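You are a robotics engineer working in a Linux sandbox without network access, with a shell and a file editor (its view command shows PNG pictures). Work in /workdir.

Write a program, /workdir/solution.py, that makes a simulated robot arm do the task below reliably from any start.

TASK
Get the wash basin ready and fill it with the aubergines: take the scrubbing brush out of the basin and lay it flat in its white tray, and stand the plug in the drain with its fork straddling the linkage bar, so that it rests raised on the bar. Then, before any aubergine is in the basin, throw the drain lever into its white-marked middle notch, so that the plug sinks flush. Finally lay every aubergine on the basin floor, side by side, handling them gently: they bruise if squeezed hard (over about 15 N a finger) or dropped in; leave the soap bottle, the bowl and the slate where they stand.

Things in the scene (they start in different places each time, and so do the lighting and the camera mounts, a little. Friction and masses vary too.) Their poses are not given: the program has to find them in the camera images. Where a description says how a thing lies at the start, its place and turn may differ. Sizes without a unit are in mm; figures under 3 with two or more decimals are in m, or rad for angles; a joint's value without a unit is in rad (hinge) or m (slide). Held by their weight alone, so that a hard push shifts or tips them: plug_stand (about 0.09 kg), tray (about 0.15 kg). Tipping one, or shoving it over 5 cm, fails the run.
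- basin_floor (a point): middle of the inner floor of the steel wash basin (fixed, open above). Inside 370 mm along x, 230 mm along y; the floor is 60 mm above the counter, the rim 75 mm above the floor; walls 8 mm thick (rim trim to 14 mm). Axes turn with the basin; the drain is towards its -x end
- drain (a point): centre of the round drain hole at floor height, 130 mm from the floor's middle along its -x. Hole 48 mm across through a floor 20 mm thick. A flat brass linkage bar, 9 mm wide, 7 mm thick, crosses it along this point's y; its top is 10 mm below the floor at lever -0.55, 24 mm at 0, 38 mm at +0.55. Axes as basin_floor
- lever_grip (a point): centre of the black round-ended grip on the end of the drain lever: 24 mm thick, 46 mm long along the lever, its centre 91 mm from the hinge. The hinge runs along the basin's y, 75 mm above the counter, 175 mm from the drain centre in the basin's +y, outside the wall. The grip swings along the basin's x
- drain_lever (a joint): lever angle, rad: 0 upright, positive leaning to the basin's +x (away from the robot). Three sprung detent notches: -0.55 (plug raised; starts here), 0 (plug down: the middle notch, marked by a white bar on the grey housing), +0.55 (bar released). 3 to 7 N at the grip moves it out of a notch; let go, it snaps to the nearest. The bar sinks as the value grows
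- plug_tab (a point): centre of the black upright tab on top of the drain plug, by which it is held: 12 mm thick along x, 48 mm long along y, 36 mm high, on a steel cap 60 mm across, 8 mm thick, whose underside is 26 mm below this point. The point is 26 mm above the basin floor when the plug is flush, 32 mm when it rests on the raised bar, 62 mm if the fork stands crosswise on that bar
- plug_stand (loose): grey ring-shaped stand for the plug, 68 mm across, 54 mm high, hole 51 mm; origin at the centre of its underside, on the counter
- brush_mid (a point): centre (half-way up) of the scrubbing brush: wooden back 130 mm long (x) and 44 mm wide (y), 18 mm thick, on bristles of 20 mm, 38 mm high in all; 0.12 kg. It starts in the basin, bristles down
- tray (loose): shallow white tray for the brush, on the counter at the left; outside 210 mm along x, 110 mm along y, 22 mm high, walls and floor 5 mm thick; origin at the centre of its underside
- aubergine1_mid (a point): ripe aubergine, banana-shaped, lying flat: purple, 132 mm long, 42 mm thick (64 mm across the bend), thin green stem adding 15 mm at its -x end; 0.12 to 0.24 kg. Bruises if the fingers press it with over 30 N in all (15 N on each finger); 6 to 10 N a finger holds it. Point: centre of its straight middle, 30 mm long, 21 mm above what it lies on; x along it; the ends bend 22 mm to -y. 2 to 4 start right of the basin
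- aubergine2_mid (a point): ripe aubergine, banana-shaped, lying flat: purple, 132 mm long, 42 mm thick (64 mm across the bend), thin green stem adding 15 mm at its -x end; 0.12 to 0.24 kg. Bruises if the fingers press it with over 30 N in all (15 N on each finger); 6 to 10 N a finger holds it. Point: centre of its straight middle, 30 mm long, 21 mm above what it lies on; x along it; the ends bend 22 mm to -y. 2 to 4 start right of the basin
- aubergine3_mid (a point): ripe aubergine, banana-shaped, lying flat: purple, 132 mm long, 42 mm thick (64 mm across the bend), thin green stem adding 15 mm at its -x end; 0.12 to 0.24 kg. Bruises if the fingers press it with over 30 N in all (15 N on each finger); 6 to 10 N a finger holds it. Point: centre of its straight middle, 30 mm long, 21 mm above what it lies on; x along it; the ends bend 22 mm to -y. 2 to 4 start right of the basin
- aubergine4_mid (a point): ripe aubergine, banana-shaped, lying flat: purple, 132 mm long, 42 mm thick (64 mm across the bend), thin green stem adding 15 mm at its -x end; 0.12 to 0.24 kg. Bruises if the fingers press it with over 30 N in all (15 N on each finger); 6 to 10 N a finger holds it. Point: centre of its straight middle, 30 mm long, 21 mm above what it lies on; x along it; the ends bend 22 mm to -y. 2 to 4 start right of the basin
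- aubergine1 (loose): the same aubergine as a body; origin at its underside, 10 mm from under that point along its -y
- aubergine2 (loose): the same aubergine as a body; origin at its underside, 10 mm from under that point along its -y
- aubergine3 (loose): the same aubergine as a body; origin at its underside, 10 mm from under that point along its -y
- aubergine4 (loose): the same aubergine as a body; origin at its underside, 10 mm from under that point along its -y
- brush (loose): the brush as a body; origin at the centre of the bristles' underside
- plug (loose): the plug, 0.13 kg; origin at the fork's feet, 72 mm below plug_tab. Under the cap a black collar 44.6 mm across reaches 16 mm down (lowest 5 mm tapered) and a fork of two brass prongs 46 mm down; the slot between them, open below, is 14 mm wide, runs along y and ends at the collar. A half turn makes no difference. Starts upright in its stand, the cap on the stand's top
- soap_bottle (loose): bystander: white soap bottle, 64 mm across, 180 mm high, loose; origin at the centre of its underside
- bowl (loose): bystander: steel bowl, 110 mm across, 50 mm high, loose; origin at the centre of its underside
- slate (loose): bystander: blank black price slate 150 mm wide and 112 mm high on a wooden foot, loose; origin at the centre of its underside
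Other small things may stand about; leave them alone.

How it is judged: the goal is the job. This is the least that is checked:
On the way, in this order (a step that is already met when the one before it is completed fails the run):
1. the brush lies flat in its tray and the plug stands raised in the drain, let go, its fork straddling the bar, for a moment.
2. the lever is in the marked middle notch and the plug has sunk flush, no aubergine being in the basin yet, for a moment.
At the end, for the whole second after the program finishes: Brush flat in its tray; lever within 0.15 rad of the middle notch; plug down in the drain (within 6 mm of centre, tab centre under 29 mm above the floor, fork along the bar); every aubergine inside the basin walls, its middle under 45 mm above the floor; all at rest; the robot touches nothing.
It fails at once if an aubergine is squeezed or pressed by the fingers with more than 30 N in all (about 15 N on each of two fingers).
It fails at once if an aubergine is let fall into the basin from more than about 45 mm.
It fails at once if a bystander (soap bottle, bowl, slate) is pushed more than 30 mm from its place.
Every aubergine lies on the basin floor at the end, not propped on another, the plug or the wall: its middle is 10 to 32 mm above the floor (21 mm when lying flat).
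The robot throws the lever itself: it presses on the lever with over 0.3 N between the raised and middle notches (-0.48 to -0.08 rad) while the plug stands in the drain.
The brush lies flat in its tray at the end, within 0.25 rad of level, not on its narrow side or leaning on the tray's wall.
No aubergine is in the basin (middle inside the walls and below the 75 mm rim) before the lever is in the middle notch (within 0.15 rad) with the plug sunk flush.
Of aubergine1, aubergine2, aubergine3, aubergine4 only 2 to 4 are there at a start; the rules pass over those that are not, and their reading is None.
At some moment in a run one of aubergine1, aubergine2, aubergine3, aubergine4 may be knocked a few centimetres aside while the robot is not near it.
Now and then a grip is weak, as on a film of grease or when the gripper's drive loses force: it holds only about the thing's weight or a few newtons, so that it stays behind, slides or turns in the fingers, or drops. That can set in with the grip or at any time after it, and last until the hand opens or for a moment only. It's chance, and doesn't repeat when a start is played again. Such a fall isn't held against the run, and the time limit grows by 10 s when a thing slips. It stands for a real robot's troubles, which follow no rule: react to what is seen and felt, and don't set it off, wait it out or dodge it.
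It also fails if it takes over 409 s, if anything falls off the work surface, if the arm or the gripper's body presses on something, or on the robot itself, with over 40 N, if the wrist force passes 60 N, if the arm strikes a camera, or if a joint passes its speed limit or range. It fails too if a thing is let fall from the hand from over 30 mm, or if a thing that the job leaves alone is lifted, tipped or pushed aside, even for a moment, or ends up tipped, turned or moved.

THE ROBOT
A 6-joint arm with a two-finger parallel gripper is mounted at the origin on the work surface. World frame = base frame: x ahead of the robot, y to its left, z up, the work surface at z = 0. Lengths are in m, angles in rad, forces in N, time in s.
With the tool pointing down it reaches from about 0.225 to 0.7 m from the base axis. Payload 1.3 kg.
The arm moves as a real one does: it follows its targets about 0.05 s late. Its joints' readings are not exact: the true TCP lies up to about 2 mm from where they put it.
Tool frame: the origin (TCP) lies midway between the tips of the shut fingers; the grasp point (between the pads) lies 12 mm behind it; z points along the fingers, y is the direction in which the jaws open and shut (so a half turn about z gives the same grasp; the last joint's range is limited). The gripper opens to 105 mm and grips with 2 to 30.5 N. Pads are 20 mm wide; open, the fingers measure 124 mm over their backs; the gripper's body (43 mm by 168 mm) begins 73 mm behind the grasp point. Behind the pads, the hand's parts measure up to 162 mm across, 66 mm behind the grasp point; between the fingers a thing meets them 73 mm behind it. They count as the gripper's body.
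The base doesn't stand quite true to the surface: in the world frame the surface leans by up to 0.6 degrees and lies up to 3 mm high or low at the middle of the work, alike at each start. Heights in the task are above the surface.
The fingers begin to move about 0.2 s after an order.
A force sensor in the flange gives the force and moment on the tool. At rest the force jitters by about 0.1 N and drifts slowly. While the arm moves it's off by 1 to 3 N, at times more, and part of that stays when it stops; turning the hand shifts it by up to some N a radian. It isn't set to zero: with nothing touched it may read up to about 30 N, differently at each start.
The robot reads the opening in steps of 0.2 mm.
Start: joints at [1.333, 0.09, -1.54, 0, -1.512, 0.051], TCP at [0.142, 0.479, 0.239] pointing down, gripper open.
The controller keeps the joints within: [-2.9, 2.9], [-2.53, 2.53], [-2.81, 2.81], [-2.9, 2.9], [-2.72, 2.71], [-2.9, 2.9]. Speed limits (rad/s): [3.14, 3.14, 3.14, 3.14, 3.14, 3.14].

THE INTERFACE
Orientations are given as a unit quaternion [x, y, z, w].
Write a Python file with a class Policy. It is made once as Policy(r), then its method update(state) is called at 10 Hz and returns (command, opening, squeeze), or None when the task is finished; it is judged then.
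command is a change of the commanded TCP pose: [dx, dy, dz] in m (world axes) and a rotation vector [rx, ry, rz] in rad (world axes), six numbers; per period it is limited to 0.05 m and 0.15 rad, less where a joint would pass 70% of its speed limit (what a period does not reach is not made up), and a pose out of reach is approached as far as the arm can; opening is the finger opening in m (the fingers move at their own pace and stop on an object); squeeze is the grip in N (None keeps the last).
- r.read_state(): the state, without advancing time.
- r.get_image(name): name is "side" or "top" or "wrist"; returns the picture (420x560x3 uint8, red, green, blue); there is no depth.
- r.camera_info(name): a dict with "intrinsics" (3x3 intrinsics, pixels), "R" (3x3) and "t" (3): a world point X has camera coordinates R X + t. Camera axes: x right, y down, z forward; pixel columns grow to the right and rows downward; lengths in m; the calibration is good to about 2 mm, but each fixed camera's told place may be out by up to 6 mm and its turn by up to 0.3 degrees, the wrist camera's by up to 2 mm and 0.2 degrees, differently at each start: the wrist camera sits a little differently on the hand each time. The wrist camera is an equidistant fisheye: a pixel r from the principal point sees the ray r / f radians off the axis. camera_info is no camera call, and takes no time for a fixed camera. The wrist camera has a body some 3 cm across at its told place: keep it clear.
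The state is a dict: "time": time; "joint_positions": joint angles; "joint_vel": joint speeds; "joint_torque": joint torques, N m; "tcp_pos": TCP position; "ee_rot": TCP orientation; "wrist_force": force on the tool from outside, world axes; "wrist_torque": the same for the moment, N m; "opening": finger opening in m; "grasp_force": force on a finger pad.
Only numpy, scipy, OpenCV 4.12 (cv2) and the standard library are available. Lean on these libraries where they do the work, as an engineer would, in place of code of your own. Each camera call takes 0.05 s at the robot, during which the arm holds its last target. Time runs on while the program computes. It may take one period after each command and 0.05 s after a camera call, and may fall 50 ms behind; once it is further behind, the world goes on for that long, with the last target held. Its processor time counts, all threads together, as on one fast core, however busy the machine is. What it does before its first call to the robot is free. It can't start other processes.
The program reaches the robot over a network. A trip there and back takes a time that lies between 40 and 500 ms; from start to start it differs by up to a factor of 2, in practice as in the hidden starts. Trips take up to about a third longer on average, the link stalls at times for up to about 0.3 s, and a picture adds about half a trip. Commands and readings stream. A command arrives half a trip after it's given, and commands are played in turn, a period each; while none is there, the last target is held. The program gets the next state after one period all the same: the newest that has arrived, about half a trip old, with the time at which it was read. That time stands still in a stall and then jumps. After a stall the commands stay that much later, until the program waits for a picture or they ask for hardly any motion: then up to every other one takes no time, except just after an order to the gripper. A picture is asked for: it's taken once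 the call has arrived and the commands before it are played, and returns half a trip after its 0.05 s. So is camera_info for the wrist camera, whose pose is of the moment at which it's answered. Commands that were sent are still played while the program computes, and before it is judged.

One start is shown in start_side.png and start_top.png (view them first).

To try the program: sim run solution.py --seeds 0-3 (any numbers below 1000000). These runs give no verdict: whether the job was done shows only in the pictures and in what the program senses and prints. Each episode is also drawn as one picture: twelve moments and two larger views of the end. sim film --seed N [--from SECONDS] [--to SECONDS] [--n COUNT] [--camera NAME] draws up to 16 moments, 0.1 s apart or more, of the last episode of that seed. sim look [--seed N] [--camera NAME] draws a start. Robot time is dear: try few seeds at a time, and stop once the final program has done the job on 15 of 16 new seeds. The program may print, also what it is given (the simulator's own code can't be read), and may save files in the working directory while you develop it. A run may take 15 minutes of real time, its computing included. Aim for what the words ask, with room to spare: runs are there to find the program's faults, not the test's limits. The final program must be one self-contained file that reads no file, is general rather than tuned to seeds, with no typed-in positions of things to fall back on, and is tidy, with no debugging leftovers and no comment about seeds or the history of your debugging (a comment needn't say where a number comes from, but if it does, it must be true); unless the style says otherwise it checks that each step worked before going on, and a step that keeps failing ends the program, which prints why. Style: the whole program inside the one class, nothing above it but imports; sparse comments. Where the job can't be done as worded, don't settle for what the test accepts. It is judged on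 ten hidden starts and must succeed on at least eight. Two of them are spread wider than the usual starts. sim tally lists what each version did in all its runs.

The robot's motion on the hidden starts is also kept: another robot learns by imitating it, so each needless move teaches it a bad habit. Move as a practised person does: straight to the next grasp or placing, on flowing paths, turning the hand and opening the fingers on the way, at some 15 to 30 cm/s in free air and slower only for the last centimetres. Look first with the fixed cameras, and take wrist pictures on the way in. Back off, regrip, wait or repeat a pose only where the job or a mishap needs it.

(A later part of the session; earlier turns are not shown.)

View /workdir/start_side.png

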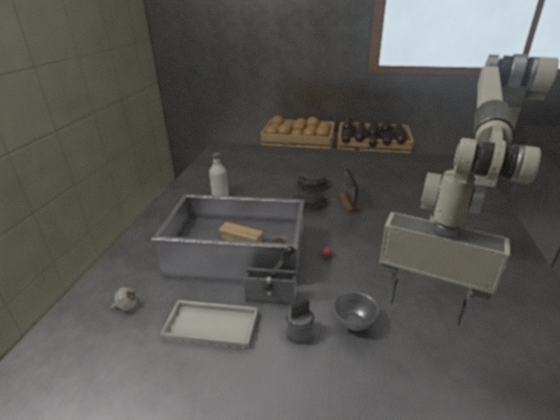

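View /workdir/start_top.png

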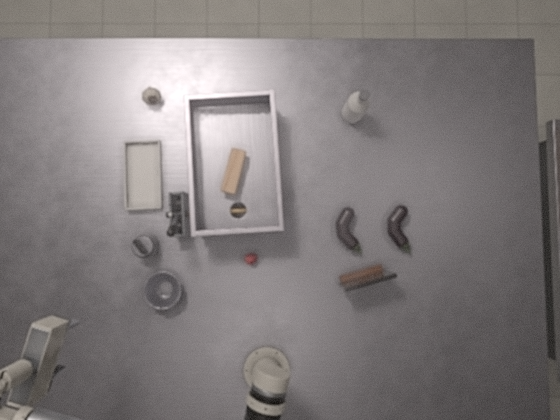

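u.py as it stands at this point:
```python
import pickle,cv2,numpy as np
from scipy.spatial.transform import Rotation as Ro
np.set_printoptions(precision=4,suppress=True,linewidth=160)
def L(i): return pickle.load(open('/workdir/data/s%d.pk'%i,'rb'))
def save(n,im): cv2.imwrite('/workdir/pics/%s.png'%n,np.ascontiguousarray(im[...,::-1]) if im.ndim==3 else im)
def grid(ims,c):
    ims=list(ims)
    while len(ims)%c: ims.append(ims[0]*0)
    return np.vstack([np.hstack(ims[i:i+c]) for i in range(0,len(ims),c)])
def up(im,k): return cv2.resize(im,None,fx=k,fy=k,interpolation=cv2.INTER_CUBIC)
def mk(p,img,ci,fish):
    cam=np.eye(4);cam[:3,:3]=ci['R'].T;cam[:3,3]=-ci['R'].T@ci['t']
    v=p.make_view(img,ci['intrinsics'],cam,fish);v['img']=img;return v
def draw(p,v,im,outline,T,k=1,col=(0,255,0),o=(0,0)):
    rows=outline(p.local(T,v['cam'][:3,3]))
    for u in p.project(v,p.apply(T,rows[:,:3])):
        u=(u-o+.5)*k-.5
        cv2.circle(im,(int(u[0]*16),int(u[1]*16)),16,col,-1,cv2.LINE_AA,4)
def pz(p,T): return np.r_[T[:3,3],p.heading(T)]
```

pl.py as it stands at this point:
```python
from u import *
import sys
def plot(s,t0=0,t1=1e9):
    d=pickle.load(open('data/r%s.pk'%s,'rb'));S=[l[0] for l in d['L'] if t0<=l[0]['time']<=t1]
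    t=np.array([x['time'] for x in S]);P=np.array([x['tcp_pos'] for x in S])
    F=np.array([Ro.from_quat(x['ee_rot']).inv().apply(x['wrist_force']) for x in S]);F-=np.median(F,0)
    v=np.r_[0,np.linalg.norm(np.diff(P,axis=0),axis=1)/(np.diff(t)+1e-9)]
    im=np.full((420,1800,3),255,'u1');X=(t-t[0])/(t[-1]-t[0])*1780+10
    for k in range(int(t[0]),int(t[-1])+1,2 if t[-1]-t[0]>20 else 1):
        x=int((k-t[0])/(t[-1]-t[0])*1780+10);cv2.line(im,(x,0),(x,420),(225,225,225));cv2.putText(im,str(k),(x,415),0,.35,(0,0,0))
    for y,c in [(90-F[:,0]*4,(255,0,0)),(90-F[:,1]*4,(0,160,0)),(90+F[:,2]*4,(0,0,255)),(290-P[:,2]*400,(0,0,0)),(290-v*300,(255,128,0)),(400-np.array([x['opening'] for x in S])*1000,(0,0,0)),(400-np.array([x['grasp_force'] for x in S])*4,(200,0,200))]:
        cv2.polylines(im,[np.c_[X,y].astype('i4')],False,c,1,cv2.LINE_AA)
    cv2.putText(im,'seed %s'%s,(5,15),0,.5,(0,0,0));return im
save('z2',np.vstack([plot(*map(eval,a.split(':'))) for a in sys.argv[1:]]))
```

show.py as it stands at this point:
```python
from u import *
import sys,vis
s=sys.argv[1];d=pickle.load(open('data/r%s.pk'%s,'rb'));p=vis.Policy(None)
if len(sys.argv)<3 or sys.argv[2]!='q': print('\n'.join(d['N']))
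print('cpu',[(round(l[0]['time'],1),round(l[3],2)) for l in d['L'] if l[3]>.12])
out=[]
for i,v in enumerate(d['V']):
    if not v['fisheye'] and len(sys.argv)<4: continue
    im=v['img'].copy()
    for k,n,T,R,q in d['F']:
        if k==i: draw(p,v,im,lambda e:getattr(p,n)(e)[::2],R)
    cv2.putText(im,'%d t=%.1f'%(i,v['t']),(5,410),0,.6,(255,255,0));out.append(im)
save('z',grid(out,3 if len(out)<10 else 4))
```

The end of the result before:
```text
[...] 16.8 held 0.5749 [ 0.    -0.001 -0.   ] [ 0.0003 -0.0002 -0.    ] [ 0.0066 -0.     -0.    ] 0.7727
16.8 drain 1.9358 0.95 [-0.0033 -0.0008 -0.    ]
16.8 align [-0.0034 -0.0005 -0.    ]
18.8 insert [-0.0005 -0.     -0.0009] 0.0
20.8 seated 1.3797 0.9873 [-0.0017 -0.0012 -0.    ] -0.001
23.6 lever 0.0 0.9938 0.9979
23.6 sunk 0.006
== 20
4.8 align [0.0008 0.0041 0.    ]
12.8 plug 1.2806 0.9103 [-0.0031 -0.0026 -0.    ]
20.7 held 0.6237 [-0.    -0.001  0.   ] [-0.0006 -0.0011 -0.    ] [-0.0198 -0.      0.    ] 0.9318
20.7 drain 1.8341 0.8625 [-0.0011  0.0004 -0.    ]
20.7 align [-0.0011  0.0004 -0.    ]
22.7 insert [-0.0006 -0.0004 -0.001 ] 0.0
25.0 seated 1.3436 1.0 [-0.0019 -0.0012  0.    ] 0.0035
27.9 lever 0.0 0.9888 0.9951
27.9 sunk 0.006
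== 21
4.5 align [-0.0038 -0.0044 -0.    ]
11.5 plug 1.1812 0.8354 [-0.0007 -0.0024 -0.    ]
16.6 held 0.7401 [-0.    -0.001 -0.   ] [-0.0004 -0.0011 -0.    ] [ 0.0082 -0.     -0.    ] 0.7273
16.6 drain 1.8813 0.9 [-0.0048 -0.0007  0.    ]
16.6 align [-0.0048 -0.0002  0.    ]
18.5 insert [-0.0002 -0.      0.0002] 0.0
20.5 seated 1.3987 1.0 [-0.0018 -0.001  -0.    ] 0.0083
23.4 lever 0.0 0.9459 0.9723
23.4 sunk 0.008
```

```bash
cd /workdir; cat > ends.py <<'E'
from u import *
import re,sys
o=[]
for l in open(sys.argv[1] if len(sys.argv)>1 else 'run.log'):
    m=re.match(r'seed (\d+) drawn, picture: (\S+)',l)
    if m:
        im=cv2.imread(m.group(2))[675:,:,::-1];im=np.hstack([im[:400,40:560],im[50:450,690:1090]]);im=up(im,.7);cv2.putText(im,m.group(1),(5,20),0,.7,(255,255,0),2);o.append(im)
save('z',grid(o,3))
E
python3 ends.py; python3 pl.py 16:24:46 17:24:56 20:10:24 14:10:24; python3 show.py 17 | awk '$1>25'|grep -v -e cand; python3 ends.py
```

View /workdir/pics/z.png

View /workdir/pics/z2.png

```text
28.0 aub [ 0.5781 -0.3244  0.021 ] 0.008 0.9722 1.1722
28.0 aub [ 0.599  -0.2052  0.021 ] 0.1285 0.9 1.1
28.0 grip 23.0 0.0 0.0089 -0.0106
28.0 travel 0.002 0.1106 [0.0185 0.0089]
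29.9 picked 0.0423 11.3579 [-0.     -0.0001 -0.0011]
29.9 travel 0.002 0.1745 [0.0089 0.0168]
33.3 laid [-0.0001  0.0005 -0.0008] 0.0 [-0.068   0.      0.0225]
33.7 travel 0.0019 0.17 [0.0019 0.0706]
36.8 aub [ 0.5797 -0.3238  0.021 ] 0.009 0.9583 1.1583
36.8 grip 0.0 0.0 0.0431 0.0431
36.8 travel 0.0291 0.1103 [0.0793 0.0431]
38.5 picked 0.0421 7.3859 [-0.0005 -0.0001 -0.0014]
38.5 aub [ 0.5217 -0.0114  0.081 ] -1.4357 0.8889 1.0889
38.5 travel 0.0029 0.17 [0.0242 0.0088]
42.2 laid [ 0.0016 -0.0002  0.0031] 1.0 [-0.005  -0.      0.0225]
42.6 travel 0.002 0.155 [0.0046 0.0705]
45.9 aub [ 0.3852 -0.3125  0.021 ] 0.2654 1.0 1.2
45.9 aub [ 0.4698 -0.4099  0.021 ] -0.142 0.9444 1.1444
45.9 grip 0.0 0.0 0.0509 0.0509
45.9 travel 0.036 0.1099 [0.0922 0.0509]
47.6 picked 0.0421 7.4276 [-0.0008 -0.0002 -0.0013]
47.6 aub [0.5416 0.026  0.081 ] -0.3606 0.3056 0.3082
47.6 travel 0.0033 0.17 [0.0463 0.0088]
51.5 laid [ 0.0019 -0.0005  0.0062] 1.0 [0.058  0.     0.0225]
51.9 travel 0.002 0.155 [0.0052 0.0706]
55.2 aub [ 0.4711 -0.4081  0.021 ] -0.143 0.9444 1.1444
55.2 grip 0.0 0.0 0.1823 0.1823
55.2 travel 0.1677 0.1103 [0.1864 0.1823]
56.8 picked 0.0421 7.2632 [-0.0007 -0.0003 -0.0015]
56.8 aub [ 0.6479 -0.0034  0.081 ] -1.5033 0.875 1.075
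56.8 aub [0.5409 0.0264 0.081 ] -0.3945 0.3611 0.3822
56.8 travel 0.0025 0.17 [0.1448 0.0088]
60.9 laid [-0.0007 -0.0003 -0.0013] 0.0 [0.121  0.     0.0225]
61.3 travel 0.002 0.19 [0.0053 0.0799]
63.0 aub [ 0.6502 -0.0036  0.081 ] -1.541 0.9167 1.1167
63.0 aub [ 0.7116 -0.0016  0.081 ] -1.527 0.9167 1.1167
63.0 aub [ 0.5134 -0.0097  0.081 ] -1.4789 1.0 1.2
63.0 aub [0.566  0.0006 0.081 ] -1.4108 0.9444 1.1444
cpu [(0.0, 0.59), (47.6, 0.13), (56.8, 0.16), (62.5, 0.14)]
```

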